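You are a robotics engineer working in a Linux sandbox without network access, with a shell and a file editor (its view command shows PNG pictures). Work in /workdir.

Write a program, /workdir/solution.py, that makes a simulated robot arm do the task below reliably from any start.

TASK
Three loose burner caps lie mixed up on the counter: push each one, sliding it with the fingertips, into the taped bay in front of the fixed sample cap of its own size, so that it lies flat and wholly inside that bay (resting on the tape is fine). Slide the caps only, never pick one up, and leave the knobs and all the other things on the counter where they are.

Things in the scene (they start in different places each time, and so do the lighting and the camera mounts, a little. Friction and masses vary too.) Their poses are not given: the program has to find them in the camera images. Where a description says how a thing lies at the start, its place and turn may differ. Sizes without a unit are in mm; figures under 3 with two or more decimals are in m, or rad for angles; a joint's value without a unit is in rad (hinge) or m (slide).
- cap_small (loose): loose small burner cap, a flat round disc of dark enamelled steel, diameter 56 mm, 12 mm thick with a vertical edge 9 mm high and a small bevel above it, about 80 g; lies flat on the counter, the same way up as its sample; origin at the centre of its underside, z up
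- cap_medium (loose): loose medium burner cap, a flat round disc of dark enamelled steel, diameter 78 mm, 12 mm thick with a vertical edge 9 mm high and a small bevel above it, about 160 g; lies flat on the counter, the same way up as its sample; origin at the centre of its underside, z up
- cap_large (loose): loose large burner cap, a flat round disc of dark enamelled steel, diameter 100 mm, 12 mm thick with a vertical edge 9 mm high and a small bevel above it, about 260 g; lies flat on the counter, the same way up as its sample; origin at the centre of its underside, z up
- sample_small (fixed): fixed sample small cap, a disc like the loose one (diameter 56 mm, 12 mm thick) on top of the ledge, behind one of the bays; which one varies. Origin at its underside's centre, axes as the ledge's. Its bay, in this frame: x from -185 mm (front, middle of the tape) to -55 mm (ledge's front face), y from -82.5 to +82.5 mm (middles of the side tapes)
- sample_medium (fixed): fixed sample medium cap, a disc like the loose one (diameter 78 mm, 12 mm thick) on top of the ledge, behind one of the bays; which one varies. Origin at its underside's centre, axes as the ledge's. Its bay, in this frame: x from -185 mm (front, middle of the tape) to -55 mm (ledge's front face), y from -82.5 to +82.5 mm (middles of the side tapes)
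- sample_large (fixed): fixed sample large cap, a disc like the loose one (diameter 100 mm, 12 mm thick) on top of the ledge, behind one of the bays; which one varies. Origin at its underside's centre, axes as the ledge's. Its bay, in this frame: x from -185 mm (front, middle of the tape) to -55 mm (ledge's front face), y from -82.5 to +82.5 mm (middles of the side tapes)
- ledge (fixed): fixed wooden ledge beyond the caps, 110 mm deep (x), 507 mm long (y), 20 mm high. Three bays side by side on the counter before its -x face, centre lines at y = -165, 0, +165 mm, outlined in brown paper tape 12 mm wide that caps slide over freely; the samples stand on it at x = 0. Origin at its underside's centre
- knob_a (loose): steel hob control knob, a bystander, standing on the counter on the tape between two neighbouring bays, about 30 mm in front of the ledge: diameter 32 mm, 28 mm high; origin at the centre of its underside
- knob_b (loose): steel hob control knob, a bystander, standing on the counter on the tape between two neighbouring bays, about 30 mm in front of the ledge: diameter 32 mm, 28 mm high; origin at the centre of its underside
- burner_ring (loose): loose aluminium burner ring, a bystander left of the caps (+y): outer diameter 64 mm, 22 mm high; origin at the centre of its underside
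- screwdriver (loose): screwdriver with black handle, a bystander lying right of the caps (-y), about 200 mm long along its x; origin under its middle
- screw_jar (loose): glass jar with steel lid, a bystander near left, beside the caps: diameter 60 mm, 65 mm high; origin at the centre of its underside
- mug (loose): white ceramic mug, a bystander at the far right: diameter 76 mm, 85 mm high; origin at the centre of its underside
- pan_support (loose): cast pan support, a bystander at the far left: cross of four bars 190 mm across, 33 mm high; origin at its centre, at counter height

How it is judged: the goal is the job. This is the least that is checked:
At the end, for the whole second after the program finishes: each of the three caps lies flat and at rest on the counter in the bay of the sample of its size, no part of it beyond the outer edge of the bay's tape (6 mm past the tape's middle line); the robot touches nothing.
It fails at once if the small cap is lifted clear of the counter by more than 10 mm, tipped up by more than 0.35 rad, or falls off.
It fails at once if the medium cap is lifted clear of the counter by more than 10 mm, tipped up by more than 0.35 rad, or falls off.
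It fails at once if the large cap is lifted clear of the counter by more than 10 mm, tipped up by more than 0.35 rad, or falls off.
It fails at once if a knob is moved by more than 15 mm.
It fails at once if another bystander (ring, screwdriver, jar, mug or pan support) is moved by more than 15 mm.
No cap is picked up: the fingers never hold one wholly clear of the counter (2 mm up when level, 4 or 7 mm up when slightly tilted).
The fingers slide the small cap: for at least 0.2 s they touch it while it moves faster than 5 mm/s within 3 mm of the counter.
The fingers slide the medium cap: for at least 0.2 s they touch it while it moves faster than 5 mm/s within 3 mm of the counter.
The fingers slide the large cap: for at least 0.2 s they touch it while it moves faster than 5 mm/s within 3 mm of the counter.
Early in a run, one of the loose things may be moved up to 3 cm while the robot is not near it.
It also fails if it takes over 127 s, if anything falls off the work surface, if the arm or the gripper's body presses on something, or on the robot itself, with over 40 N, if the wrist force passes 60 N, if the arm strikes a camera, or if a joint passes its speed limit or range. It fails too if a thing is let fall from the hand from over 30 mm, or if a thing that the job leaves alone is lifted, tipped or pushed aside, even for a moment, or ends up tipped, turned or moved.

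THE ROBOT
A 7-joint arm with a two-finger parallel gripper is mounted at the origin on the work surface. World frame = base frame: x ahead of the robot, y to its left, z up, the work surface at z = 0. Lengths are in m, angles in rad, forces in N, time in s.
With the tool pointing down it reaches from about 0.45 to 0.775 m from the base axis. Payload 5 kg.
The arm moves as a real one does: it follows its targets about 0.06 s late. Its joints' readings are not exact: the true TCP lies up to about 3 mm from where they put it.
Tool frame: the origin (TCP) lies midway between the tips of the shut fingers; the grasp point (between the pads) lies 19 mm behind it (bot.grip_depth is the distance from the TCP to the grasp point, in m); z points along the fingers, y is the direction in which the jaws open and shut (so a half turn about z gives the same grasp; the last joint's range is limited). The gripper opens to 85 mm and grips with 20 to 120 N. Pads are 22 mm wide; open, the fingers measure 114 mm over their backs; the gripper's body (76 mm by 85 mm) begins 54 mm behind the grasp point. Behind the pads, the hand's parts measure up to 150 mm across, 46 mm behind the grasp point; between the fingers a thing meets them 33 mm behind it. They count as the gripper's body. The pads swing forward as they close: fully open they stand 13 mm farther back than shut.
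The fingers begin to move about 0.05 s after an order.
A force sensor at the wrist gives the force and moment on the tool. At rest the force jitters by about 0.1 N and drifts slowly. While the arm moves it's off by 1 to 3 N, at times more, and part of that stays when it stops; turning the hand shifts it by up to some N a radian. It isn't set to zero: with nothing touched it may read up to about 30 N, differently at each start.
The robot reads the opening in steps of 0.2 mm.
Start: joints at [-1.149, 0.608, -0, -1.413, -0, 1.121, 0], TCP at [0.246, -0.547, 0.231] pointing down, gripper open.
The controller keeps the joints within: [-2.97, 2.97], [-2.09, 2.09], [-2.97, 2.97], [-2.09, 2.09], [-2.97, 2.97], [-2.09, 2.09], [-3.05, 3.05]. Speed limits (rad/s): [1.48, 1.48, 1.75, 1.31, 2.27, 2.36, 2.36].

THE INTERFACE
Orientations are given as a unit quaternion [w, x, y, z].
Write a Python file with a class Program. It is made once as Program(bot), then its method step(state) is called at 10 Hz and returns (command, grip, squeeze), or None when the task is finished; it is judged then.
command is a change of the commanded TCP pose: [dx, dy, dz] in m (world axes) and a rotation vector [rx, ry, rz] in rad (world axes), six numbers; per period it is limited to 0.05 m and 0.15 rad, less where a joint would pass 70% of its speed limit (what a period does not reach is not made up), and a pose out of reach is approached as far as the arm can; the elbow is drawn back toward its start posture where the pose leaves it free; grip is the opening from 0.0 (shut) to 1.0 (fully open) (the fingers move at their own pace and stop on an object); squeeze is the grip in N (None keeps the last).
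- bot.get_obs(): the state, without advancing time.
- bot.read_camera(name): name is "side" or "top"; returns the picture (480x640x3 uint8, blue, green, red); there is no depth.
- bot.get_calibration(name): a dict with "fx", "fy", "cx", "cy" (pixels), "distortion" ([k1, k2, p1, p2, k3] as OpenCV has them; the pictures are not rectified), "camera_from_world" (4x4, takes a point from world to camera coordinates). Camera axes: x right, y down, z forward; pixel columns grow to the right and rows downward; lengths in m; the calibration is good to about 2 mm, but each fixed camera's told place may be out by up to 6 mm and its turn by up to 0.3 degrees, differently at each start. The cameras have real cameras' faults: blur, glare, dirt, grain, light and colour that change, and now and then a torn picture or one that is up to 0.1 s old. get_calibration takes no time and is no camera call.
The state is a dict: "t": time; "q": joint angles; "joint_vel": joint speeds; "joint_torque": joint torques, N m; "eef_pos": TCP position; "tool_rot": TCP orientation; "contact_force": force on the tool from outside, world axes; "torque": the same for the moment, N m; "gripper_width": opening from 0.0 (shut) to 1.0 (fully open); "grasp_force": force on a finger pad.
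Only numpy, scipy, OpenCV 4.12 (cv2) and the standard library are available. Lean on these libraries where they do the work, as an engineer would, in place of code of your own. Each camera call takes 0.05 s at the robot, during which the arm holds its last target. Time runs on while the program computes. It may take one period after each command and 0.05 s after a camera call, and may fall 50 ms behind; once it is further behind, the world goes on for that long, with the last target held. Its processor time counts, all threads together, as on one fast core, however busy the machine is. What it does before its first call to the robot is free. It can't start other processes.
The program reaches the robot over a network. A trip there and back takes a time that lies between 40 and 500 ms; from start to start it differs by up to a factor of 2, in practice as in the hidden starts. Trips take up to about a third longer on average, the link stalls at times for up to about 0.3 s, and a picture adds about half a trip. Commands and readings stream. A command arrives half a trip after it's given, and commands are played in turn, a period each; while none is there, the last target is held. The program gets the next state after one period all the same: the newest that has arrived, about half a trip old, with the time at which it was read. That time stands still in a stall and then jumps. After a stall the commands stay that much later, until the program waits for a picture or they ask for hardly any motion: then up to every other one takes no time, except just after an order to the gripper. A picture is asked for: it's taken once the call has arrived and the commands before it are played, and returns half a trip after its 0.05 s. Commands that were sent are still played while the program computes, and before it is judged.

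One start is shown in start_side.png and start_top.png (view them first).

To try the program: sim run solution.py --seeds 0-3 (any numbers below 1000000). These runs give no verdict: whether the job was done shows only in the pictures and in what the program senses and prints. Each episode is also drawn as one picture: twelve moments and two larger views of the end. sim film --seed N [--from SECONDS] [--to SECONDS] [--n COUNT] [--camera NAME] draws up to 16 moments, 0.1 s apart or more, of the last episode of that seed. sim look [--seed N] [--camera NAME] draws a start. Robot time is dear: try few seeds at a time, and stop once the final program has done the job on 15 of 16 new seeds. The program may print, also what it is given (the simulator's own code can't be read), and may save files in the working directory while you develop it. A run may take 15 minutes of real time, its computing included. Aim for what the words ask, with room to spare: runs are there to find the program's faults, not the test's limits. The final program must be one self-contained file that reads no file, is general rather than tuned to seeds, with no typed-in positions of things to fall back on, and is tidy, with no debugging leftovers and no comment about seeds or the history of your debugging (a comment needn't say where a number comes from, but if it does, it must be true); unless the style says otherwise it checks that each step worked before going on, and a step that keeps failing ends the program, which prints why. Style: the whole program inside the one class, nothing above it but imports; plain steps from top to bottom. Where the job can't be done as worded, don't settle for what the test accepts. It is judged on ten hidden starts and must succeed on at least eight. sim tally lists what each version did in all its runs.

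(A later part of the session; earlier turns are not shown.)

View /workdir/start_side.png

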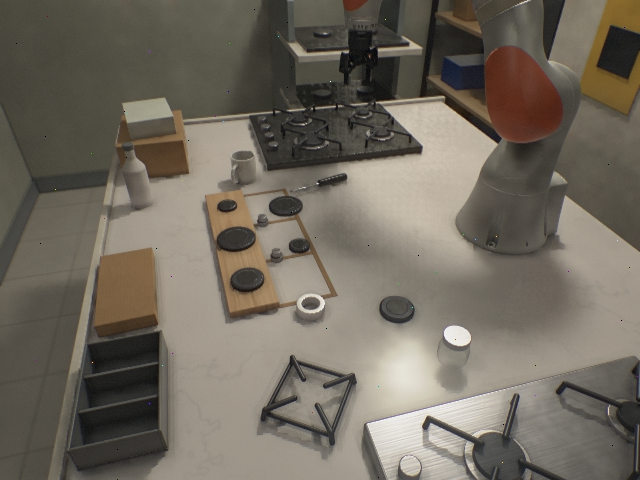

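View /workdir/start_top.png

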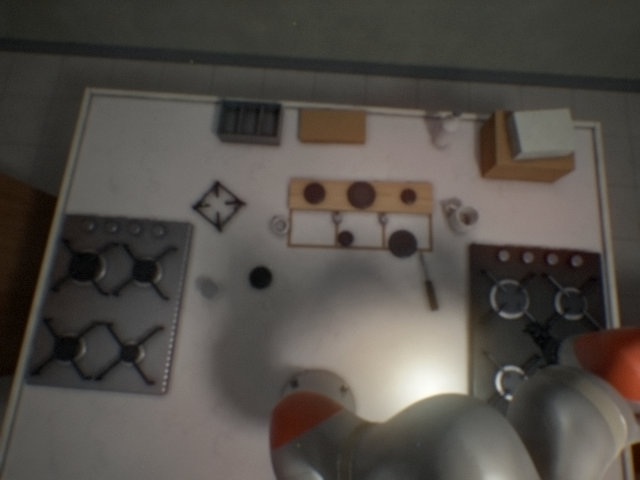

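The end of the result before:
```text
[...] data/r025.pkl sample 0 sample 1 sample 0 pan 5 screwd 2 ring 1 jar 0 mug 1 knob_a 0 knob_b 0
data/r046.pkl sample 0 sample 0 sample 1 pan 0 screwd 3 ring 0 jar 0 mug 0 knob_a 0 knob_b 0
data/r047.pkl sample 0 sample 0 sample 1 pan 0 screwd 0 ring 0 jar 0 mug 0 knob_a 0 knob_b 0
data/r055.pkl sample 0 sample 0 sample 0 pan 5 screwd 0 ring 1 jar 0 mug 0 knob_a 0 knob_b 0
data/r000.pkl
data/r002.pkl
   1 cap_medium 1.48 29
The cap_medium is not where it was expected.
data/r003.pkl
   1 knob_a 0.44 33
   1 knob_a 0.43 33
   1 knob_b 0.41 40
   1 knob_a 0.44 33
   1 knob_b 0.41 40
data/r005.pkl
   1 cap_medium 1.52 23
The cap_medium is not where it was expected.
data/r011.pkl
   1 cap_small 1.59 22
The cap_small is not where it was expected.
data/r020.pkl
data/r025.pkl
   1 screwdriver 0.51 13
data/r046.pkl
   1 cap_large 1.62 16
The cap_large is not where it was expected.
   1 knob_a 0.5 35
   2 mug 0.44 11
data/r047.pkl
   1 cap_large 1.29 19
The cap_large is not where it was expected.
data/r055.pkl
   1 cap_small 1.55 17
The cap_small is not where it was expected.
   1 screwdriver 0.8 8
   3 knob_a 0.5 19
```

```bash
cd /workdir; sim run solution.py --seeds 1000-1007 | sed 's/peaks (forces.*limit)://; /printed:/d'; sim film --seed 1000 --n 2 --camera top
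```

```text
seed 1000: ran (54.69 s, 2.96 s of it while the program computed)
   {'wrist_N': 9.59, 'joint_speed': 0.49}
    Done. The caps lie inside the tape's outer edge by (mm): {'large': 17, 'medium': 30, 'small': 6}
seed 1001: ran (42.71 s, 2.94 s of it while the program computed)
   {'wrist_N': 9.76, 'joint_speed': 0.48}
    The cap_large is not where it was expected.
    The push of the small cap was broken off or missed.
    Done. The caps lie inside the tape's outer edge by (mm): {'large': 17, 'medium': 28, 'small': 42}
seed 1002: ran (46.22 s, 3.08 s of it while the program computed)
   {'wrist_N': 4.11, 'joint_speed': 0.57}
    The cap_medium is not where it was expected.
    The push of the medium cap was broken off or missed.
    Done. The caps lie inside the tape's outer edge by (mm): {'large': 16, 'medium': 34, 'small': 41}
seed 1003: ran (59.48 s, 3.17 s of it while the program computed)
   {'wrist_N': 10.11, 'joint_speed': 0.47}
    Done. The caps lie inside the tape's outer edge by (mm): {'large': 17, 'medium': 28, 'small': 39}
seed 1004: ran (76.38 s, 3.72 s of it while the program computed)
   {'wrist_N': 10.46, 'joint_speed': 0.52}
    The screwdriver is not where it was expected.
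    The push of the large cap was broken off or missed.
    Done. The caps lie inside the tape's outer edge by (mm): {'large': 16, 'medium': 28, 'small': 38}
seed 1005: ran (54.58 s, 3.14 s of it while the program computed)
   {'wrist_N': 7.53, 'joint_speed': 0.51}
    The cap_large is not where it was expected.
    The push of the small cap was broken off or missed.
    Done. The caps lie inside the tape's outer edge by (mm): {'large': 18, 'medium': 29, 'small': 37}
seed 1006: ran (58.42 s, 3.25 s of it while the program computed)
   {'wrist_N': 6.71, 'joint_speed': 0.52}
    The cap_medium is not where it was expected.
    The push of the small cap was broken off or missed.
    Done. The caps lie inside the tape's outer edge by (mm): {'large': 18, 'medium': 28, 'small': 42}
seed 1007: ran (87.23 s, 4.02 s of it while the program computed)
   {'wrist_N': 10.7, 'joint_speed': 0.51}
    Done. The caps lie inside the tape's outer edge by (mm): {'large': 17, 'medium': 28, 'small': 38}
seed 1000 drawn, picture: /workdir/pics/film_77_1000.png
seed 1001 drawn, picture: /workdir/pics/film_77_1001.png
seed 1002 drawn, picture: /workdir/pics/film_77_1002.png
seed 1003 drawn, picture: /workdir/pics/film_77_1003.png
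seed 1004 drawn, picture: /workdir/pics/film_77_1004.png
seed 1005 drawn, picture: /workdir/pics/film_77_1005.png
seed 1006 drawn, picture: /workdir/pics/film_77_1006.png
seed 1007 drawn, picture: /workdir/pics/film_77_1007.png
8 run
picture: /workdir/pics/part_0_1000.png
```

View /workdir/pics/film_77_1000.png

View /workdir/pics/part_0_1000.png

View /workdir/pics/film_77_1007.png

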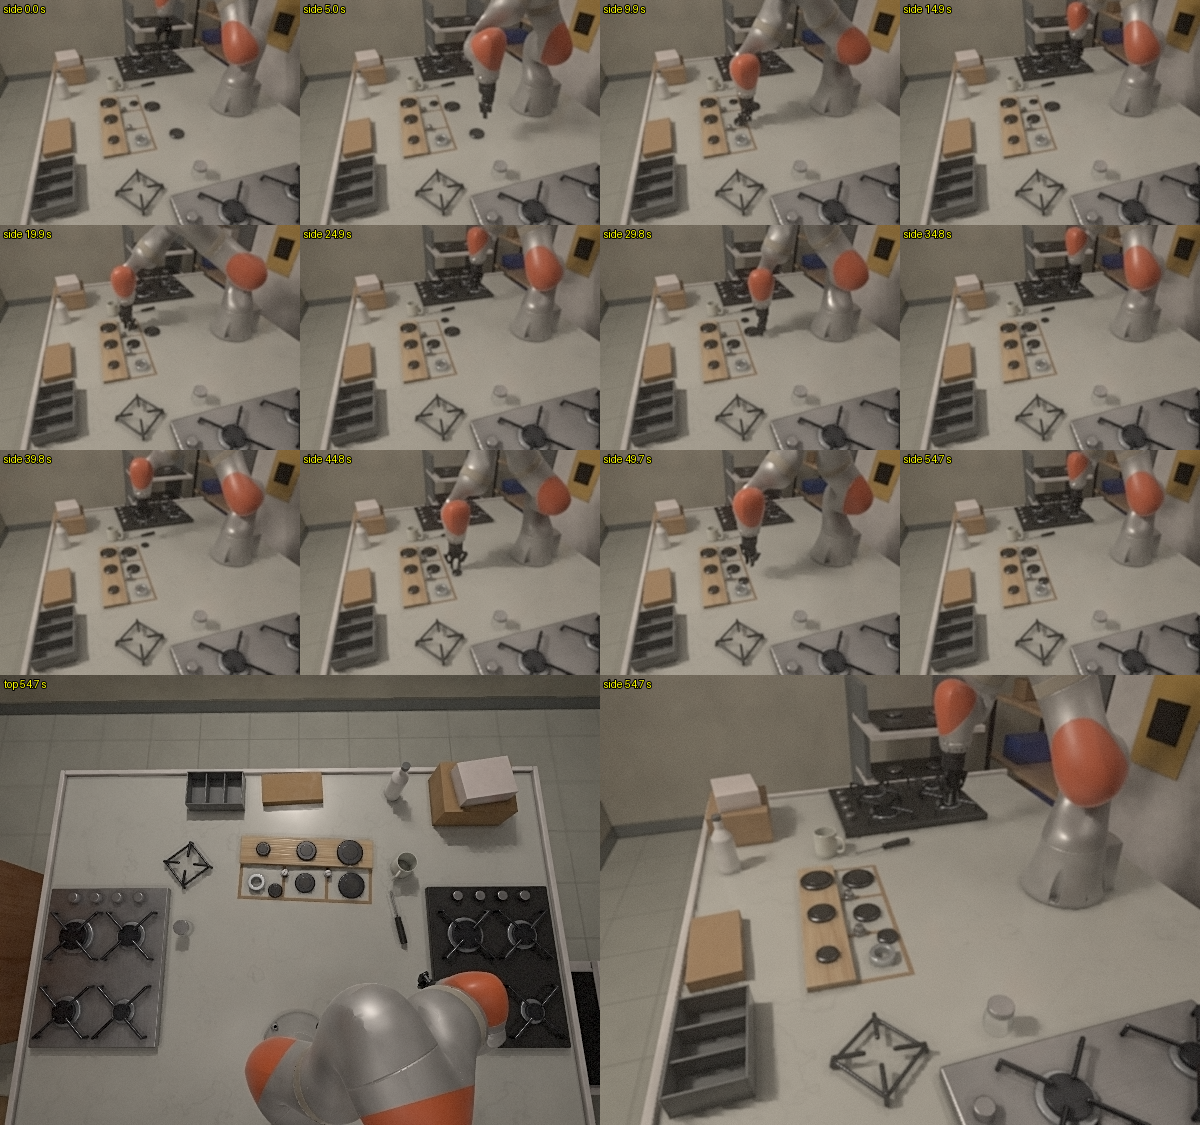

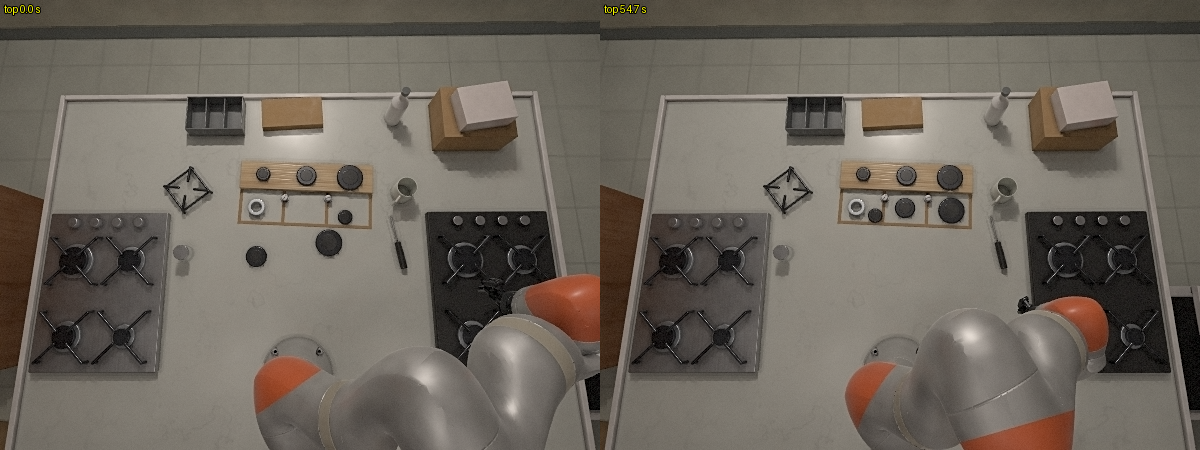

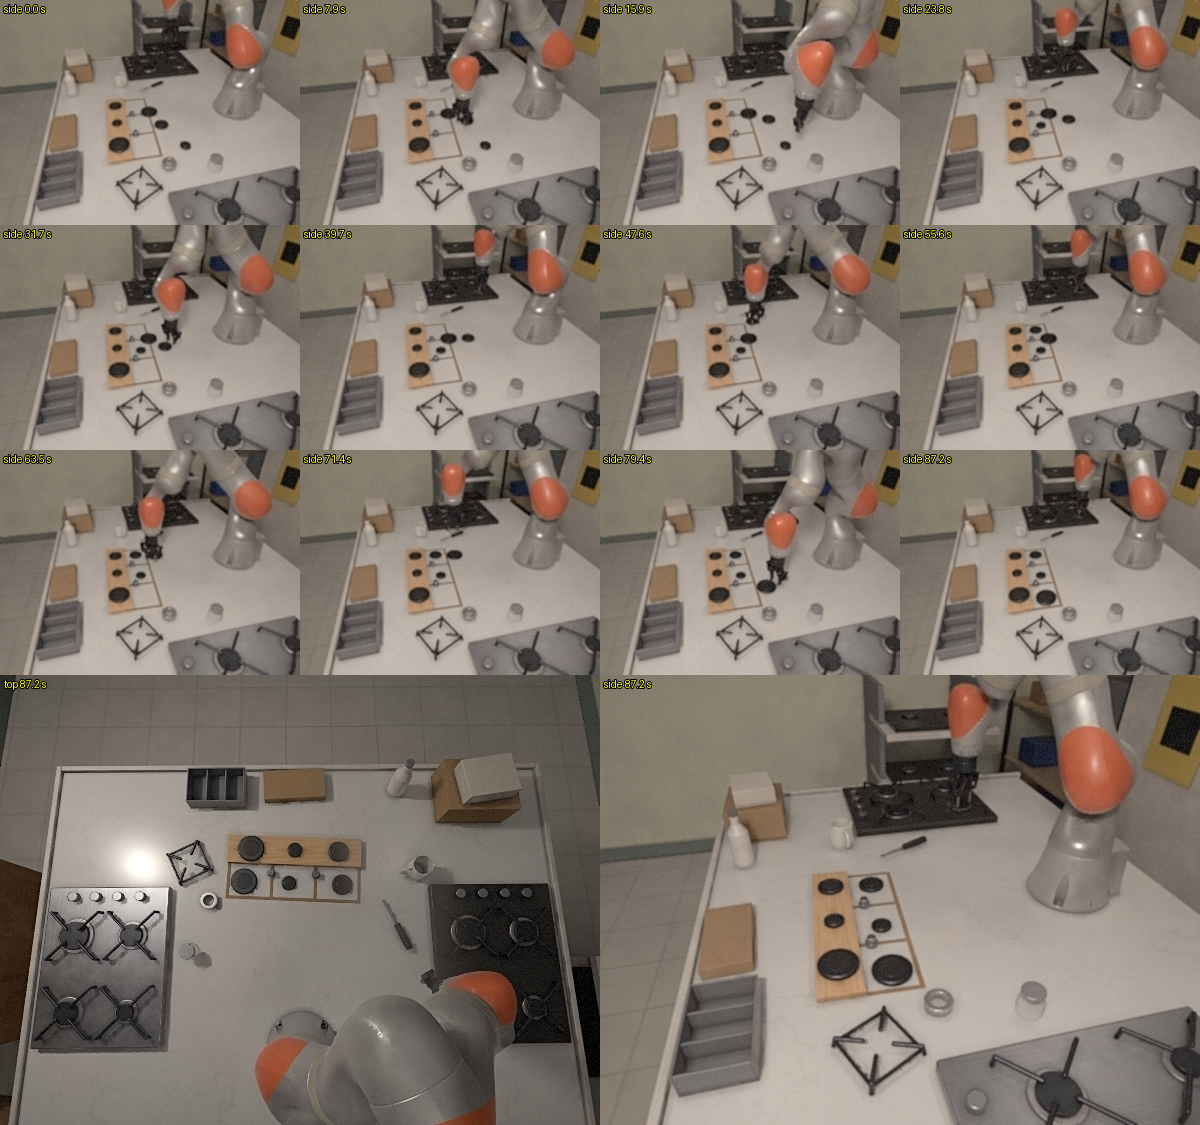

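```bash
cd /workdir; sim run solution.py --seeds 1008-1015 | sed 's/peaks (forces.*limit)://; /printed:/d; /drawn/d'; for s in $(seq 1000 1015); do sim film --seed $s --n 2 --camera top | cut -d' ' -f2; done > films.txt; python3 - <<'E'
import cv2,numpy as np
T=[]
for f in open('films.txt').read().split():
    im=cv2.imread(f);a,b=im[:,:600],im[:,600:1200]
    c=lambda x:cv2.resize(x[135:305,140:460],None,fx=1.55,fy=1.55,interpolation=cv2.INTER_CUBIC).astype(np.float32)
    a,b=c(a),c(b);a*=140/np.median(a);b*=140/np.median(b)
    ga,gb=a.mean(2),b.mean(2)
    t=np.clip(np.hstack([b,np.dstack([ga,ga,gb])]),0,255).astype(np.uint8);cv2.putText(t,f[-8:-4],(5,20),0,.7,(0,0,255),2);T.append(t)
for g in(0,1): cv2.imwrite('pics/v%d.png'%g,np.vstack([np.hstack(T[i:i+2]) for i in range(8*g,8*g+8,2)]))
E
```

View /workdir/pics/v0.png

View /workdir/pics/v1.png

```text
seed 1008: ran (24.47 s, 2.11 s of it while the program computed)
   {'wrist_N': 9.76, 'joint_speed': 0.46}
    Stopped at 22 s: no way into the bay without touching something else for: medium
seed 1009: ran (38.13 s, 2.68 s of it while the program computed)
   {'wrist_N': 10.65, 'joint_speed': 0.46}
    Done. The caps lie inside the tape's outer edge by (mm): {'large': 19, 'medium': 30, 'small': 40}
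seed 1010: ran (37.46 s, 3.02 s of it while the program computed)
   {'wrist_N': 5.31, 'joint_speed': 0.48}
    The cap_small is not where it was expected.
    The push of the small cap was broken off or missed.
    Done. The caps lie inside the tape's outer edge by (mm): {'large': 17, 'medium': 29, 'small': 36}
seed 1011: ran (51.12 s, 3.15 s of it while the program computed)
   {'wrist_N': 10.37, 'joint_speed': 0.57}
    The cap_small is not where it was expected.
    The push of the large cap was broken off or missed.
    Done. The caps lie inside the tape's outer edge by (mm): {'large': 19, 'medium': 27, 'small': 41}
seed 1012: ran (47.64 s, 2.51 s of it while the program computed)
   {'wrist_N': 9.28, 'joint_speed': 0.57}
    Done. The caps lie inside the tape's outer edge by (mm): {'large': 18, 'medium': 31, 'small': 39}
seed 1013: ran (46.78 s, 2.88 s of it while the program computed)
   {'wrist_N': 6.81, 'joint_speed': 0.51}
    The cap_small is not where it was expected.
    The push of the medium cap was broken off or missed.
    Done. The caps lie inside the tape's outer edge by (mm): {'large': 19, 'medium': 29, 'small': 38}
seed 1014: ran (40.19 s, 2.77 s of it while the program computed)
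   {'wrist_N': 9.04, 'joint_speed': 0.51}
    The cap_small is not where it was expected.
    The push of the medium cap was broken off or missed.
    Done. The caps lie inside the tape's outer edge by (mm): {'large': 18, 'medium': 30, 'small': 37}
seed 1015: ran (70.04 s, 3.45 s of it while the program computed)
   {'wrist_N': 9.63, 'joint_speed': 0.56}
    The cap_medium is not where it was expected.
    The push of the medium cap was broken off or missed.
    Done. The caps lie inside the tape's outer edge by (mm): {'large': 18, 'medium': 26, 'small': 40}
8 run
```

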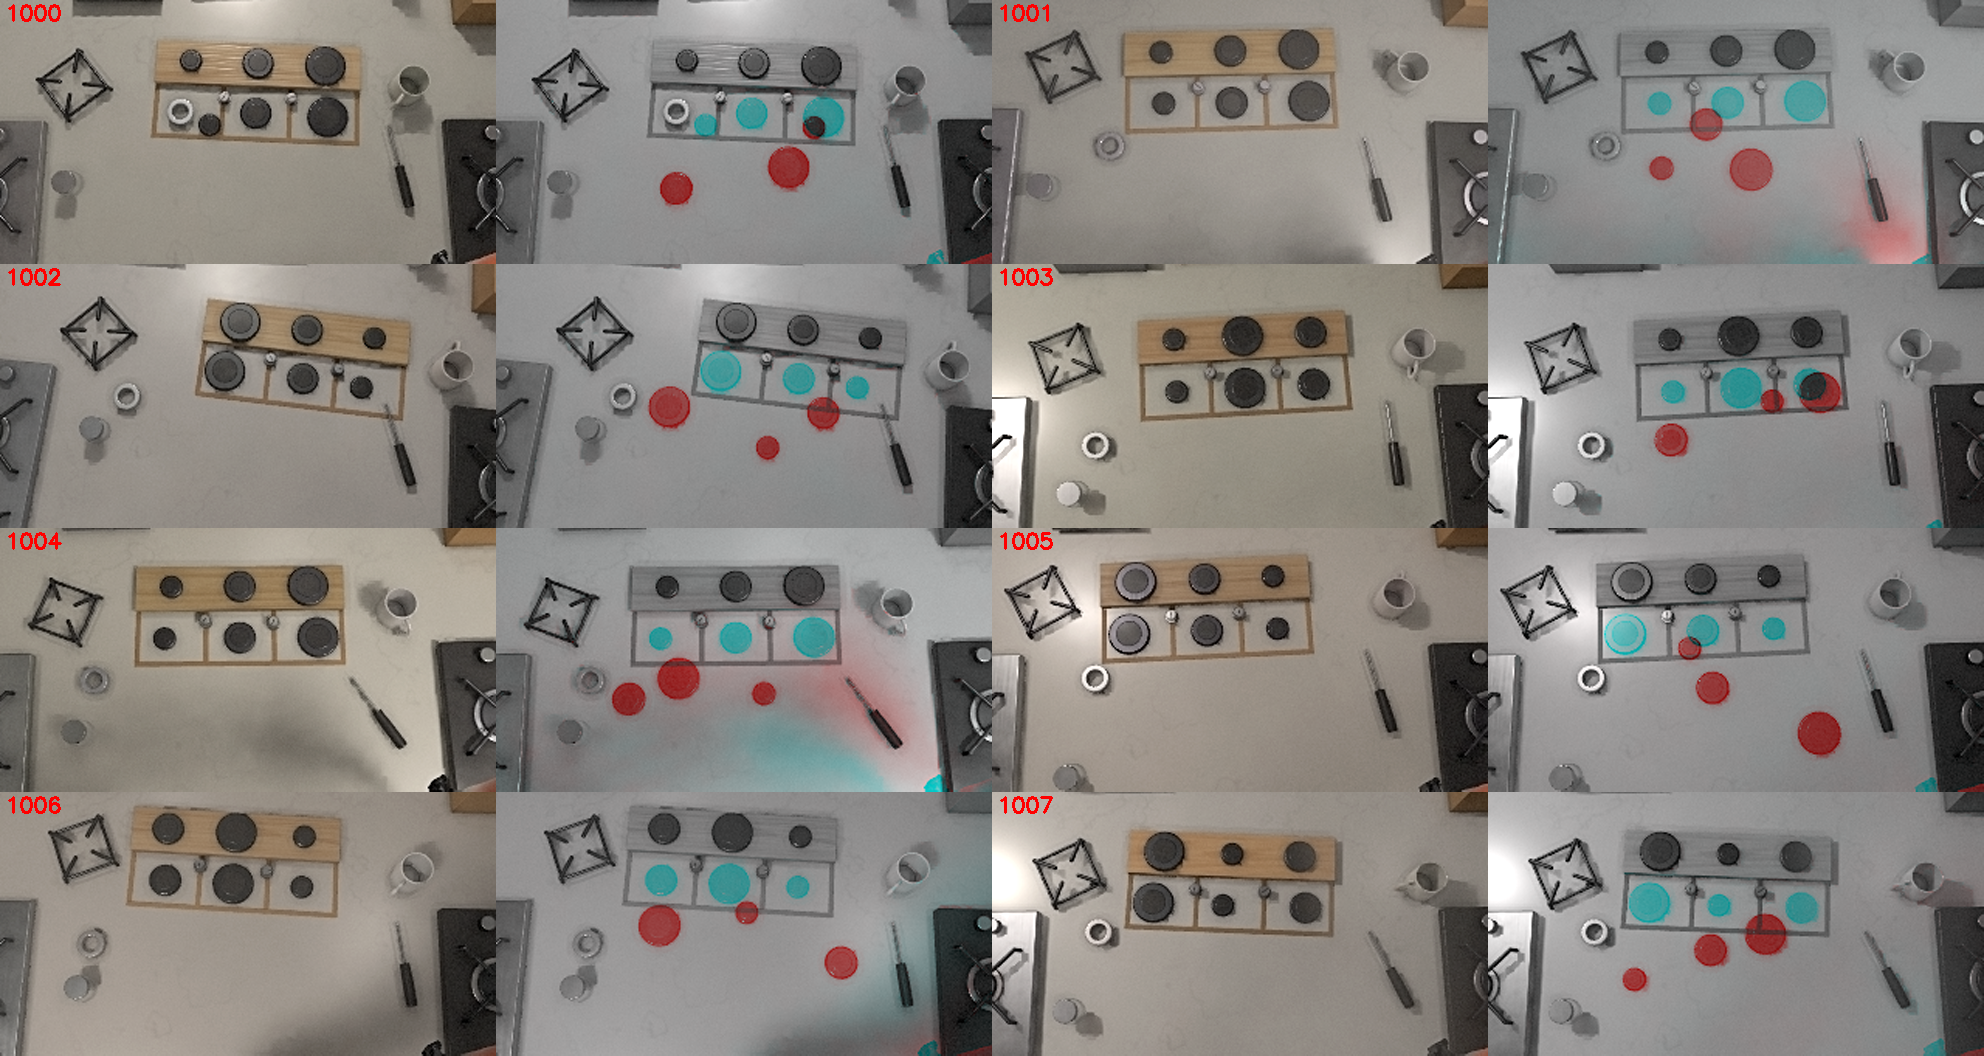

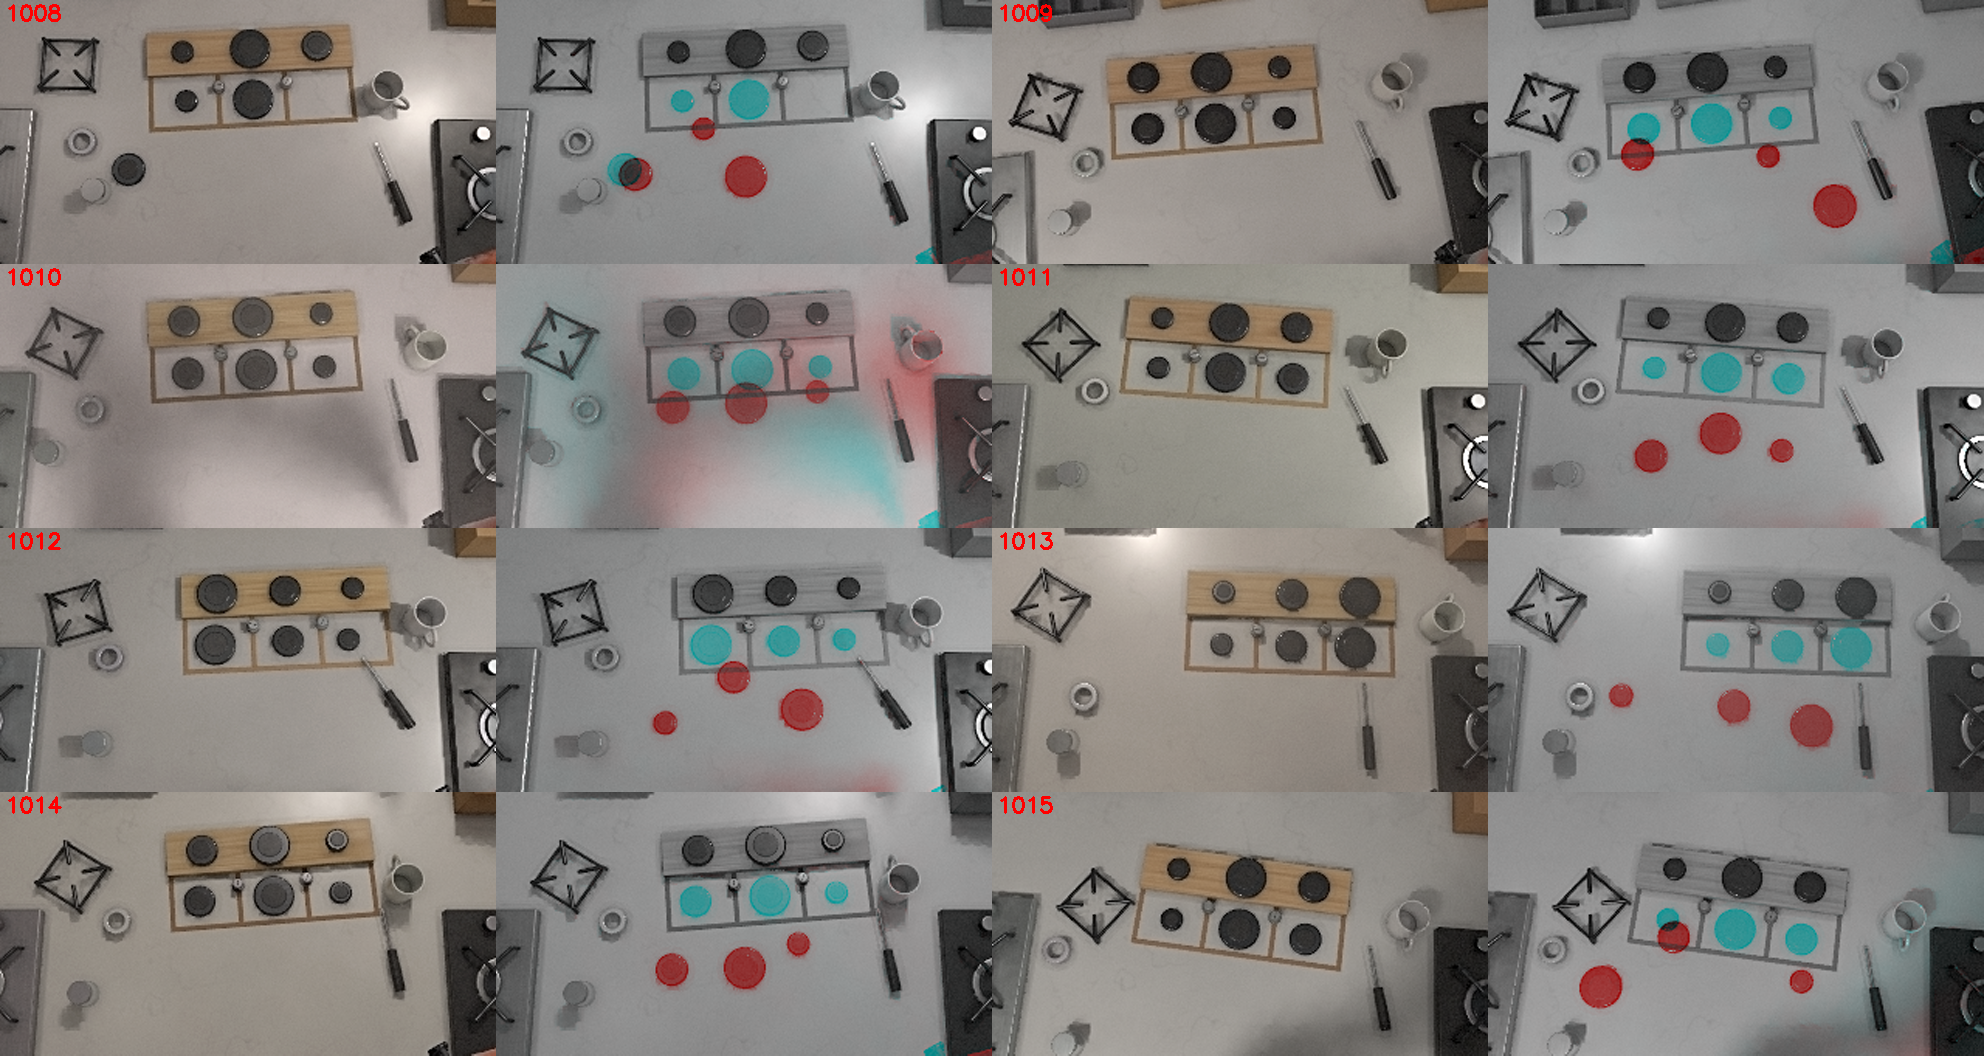

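```bash
cd /workdir; sim film --seed 1008 --from 0 --to 15 --n 16 --camera side | cut -d' ' -f2 | xargs -I{} cp {} pics/z.png; sim tally; grep -nE '#|open\(|seed' solution.py | cut -c1-150; wc -l solution.py
```

View /workdir/pics/z.png

```text
version 1, capture.py: 4 runs, on seeds 0-3; peak wrist force 0 N, highest fall 0 mm, largest shift of a thing to be left alone 0 mm
version 2, capture.py: 52 runs, on seeds 4-55; peak wrist force 0 N, highest fall 0 mm, largest shift of a thing to be left alone 0 mm
version 3, mech.py: 1 runs, on seeds 10; peak wrist force 60 N, highest fall 0 mm, largest shift of a thing to be left alone 0 mm
version 4, mech.py: 1 runs, on seeds 10; peak wrist force 26 N, highest fall 0 mm, largest shift of a thing to be left alone 0 mm
version 5, dev.py: 3 runs, on seeds 0,3,5; peak wrist force 10 N, highest fall 0 mm, largest shift of a thing to be left alone 0 mm
version 6, dev.py: 4 runs, on seeds 11,25,47,55; peak wrist force 8 N, highest fall 0 mm, largest shift of a thing to be left alone 0 mm
version 7, dev.py: 4 runs, on seeds 2,11,20,46; peak wrist force 11 N, highest fall 0 mm, largest shift of a thing to be left alone 0 mm
version 8, solution.py as it stands: 16 runs, on seeds 1000-1015; peak wrist force 11 N, highest fall 0 mm, largest shift of a thing to be left alone 0 mm
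20:    # The bays, in the frame of a sample.
23:    TAPE_FRONT = -0.191      # outer edge of the tape
24:    TAPE_SIDE = 0.0885       # outer edge of the tape
25:    SAFELY_IN = 0.005        # a cap this far inside the outer edges is done
27:    # The hand.
30:    TIP_HEIGHT = 0.0042      # above the arm's position error, below the top of a cap's edge
32:    BACK_OFF = 0.007         # the fingers draw back this far before they turn or rise
34:    WRIST_MIN_REACH = 0.425  # nearer the base, the hand leans to keep the elbow within range
35:    MAX_LEAN = 0.11          # how far the wrist may stand ahead of the fingertips
37:    MAX_TWIST = 2.7          # of the last joint
43:    # Planning. Costs are in metres of pushing.
48:    # The weakest match of an outline that is believed.
51:    MOVED_SCORE = 0.68       # to give up the place that a thing is known to have
54:    LAST_START = 108.0       # s; a later push would not be over in time
61:        self.pose = None         # commanded TCP pose: x, y, z, yaw, tilt
62:        self.sent = None         # the same as a position and a rotation
63:        self.free_force = None   # what the wrist sensor reads with nothing touched
64:        self.shift = {"top": np.zeros(2), "side": np.zeros(2)}  # where a camera sees a thing, less where it is
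65:        self.corrections = 0     # how many pushes have gone into self.shift
66:        self.where = {}          # thing -> x, y, turn
67:        self.doubted = set()     # bystanders that have stopped a push once; the arm's shadow can fool that check
68:        self.pushed = set()      # sizes of the caps slid so far
81:    # ------------------------------------------------------------------ the job
130:    # ------------------------------------------------------------------ pushing
225:        # The pads swing on links, so that open fingertips stand behind the TCP.
232:    # ------------------------------------------------------------------ moving the arm
291:    # ------------------------------------------------------------------ planning
296:        caution = 0.1 if self.corrections else 0.4  # tight routes wait until the cameras' error is known
299:        # Straight into the bay. An option's cost is mostly what the other caps add to the route.
312:        # Aside, to clear the route of another cap.
322:            total[hindrance > hindrance[0] - self.CORNER_COST] = np.inf  # the move has to help
349:        # Places in the bay, round the start, and over the counter before the bays.
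361:        shortest = 0.008 if size in self.pushed else 0.028  # even a cap that starts in its bay is properly slid
405:        cap = gap(0, 0, 0) - self.RADIUS[size] + 0.5 * np.maximum(-ahead, 0)  # what it leaves behind counts less
444:    # ------------------------------------------------------------------ seeing
461:        # Each search: the area's middle and half size, the step, and the turns to try. Plainest things first.
474:            # For thin things the sharper side camera counts twice.
505:        top_share = np.array([0.5, 0.3])  # the side camera looks along y at a slant, so it errs more in y
527:                # A weak match everywhere means that the arm hides the thing, not that it has moved.
551:        # Glare can make a sample as light as the wood it stands on, but not as orange.
642:            handle = rod((-0.05, 0), (0.05, 0), 0.013, 0.0125, 8)  # a screwdriver's place is that of its handle
646 solution.py
```

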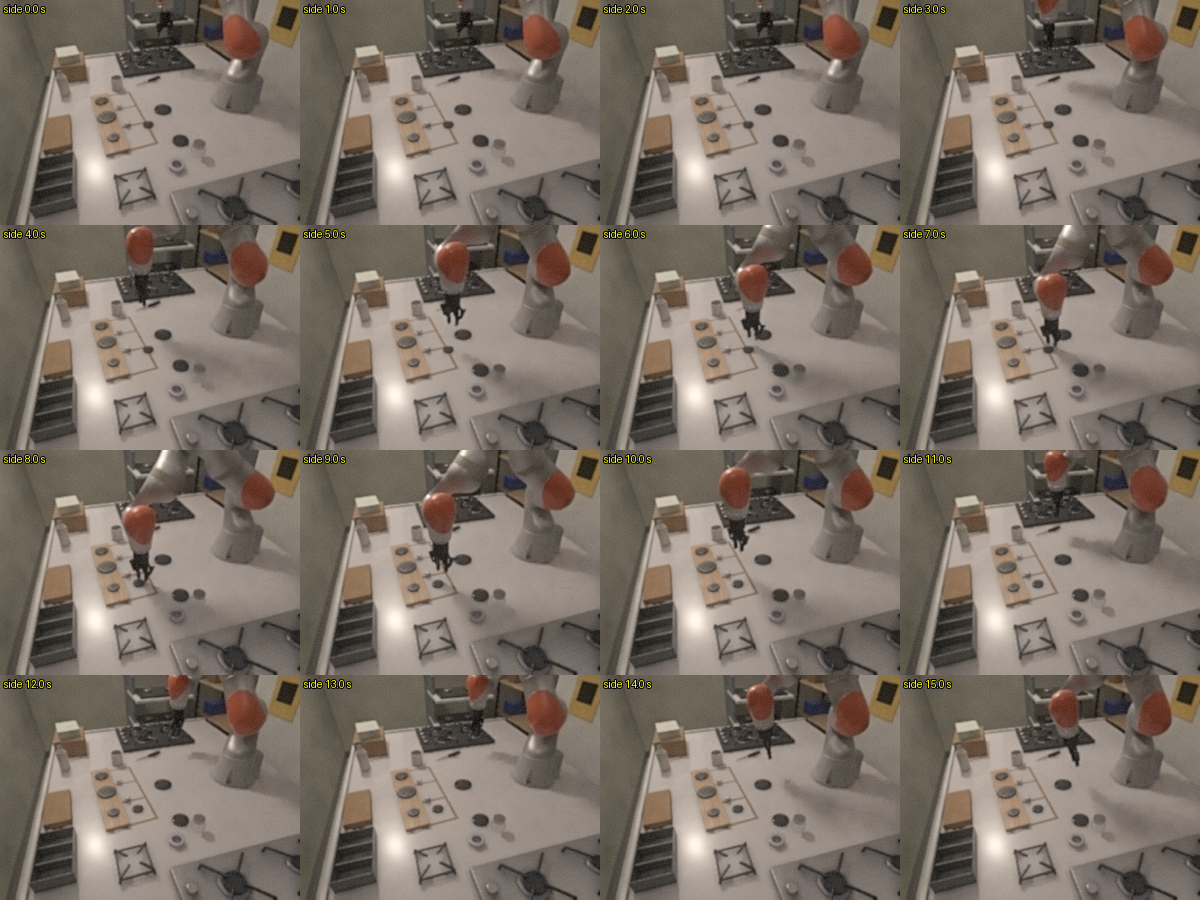

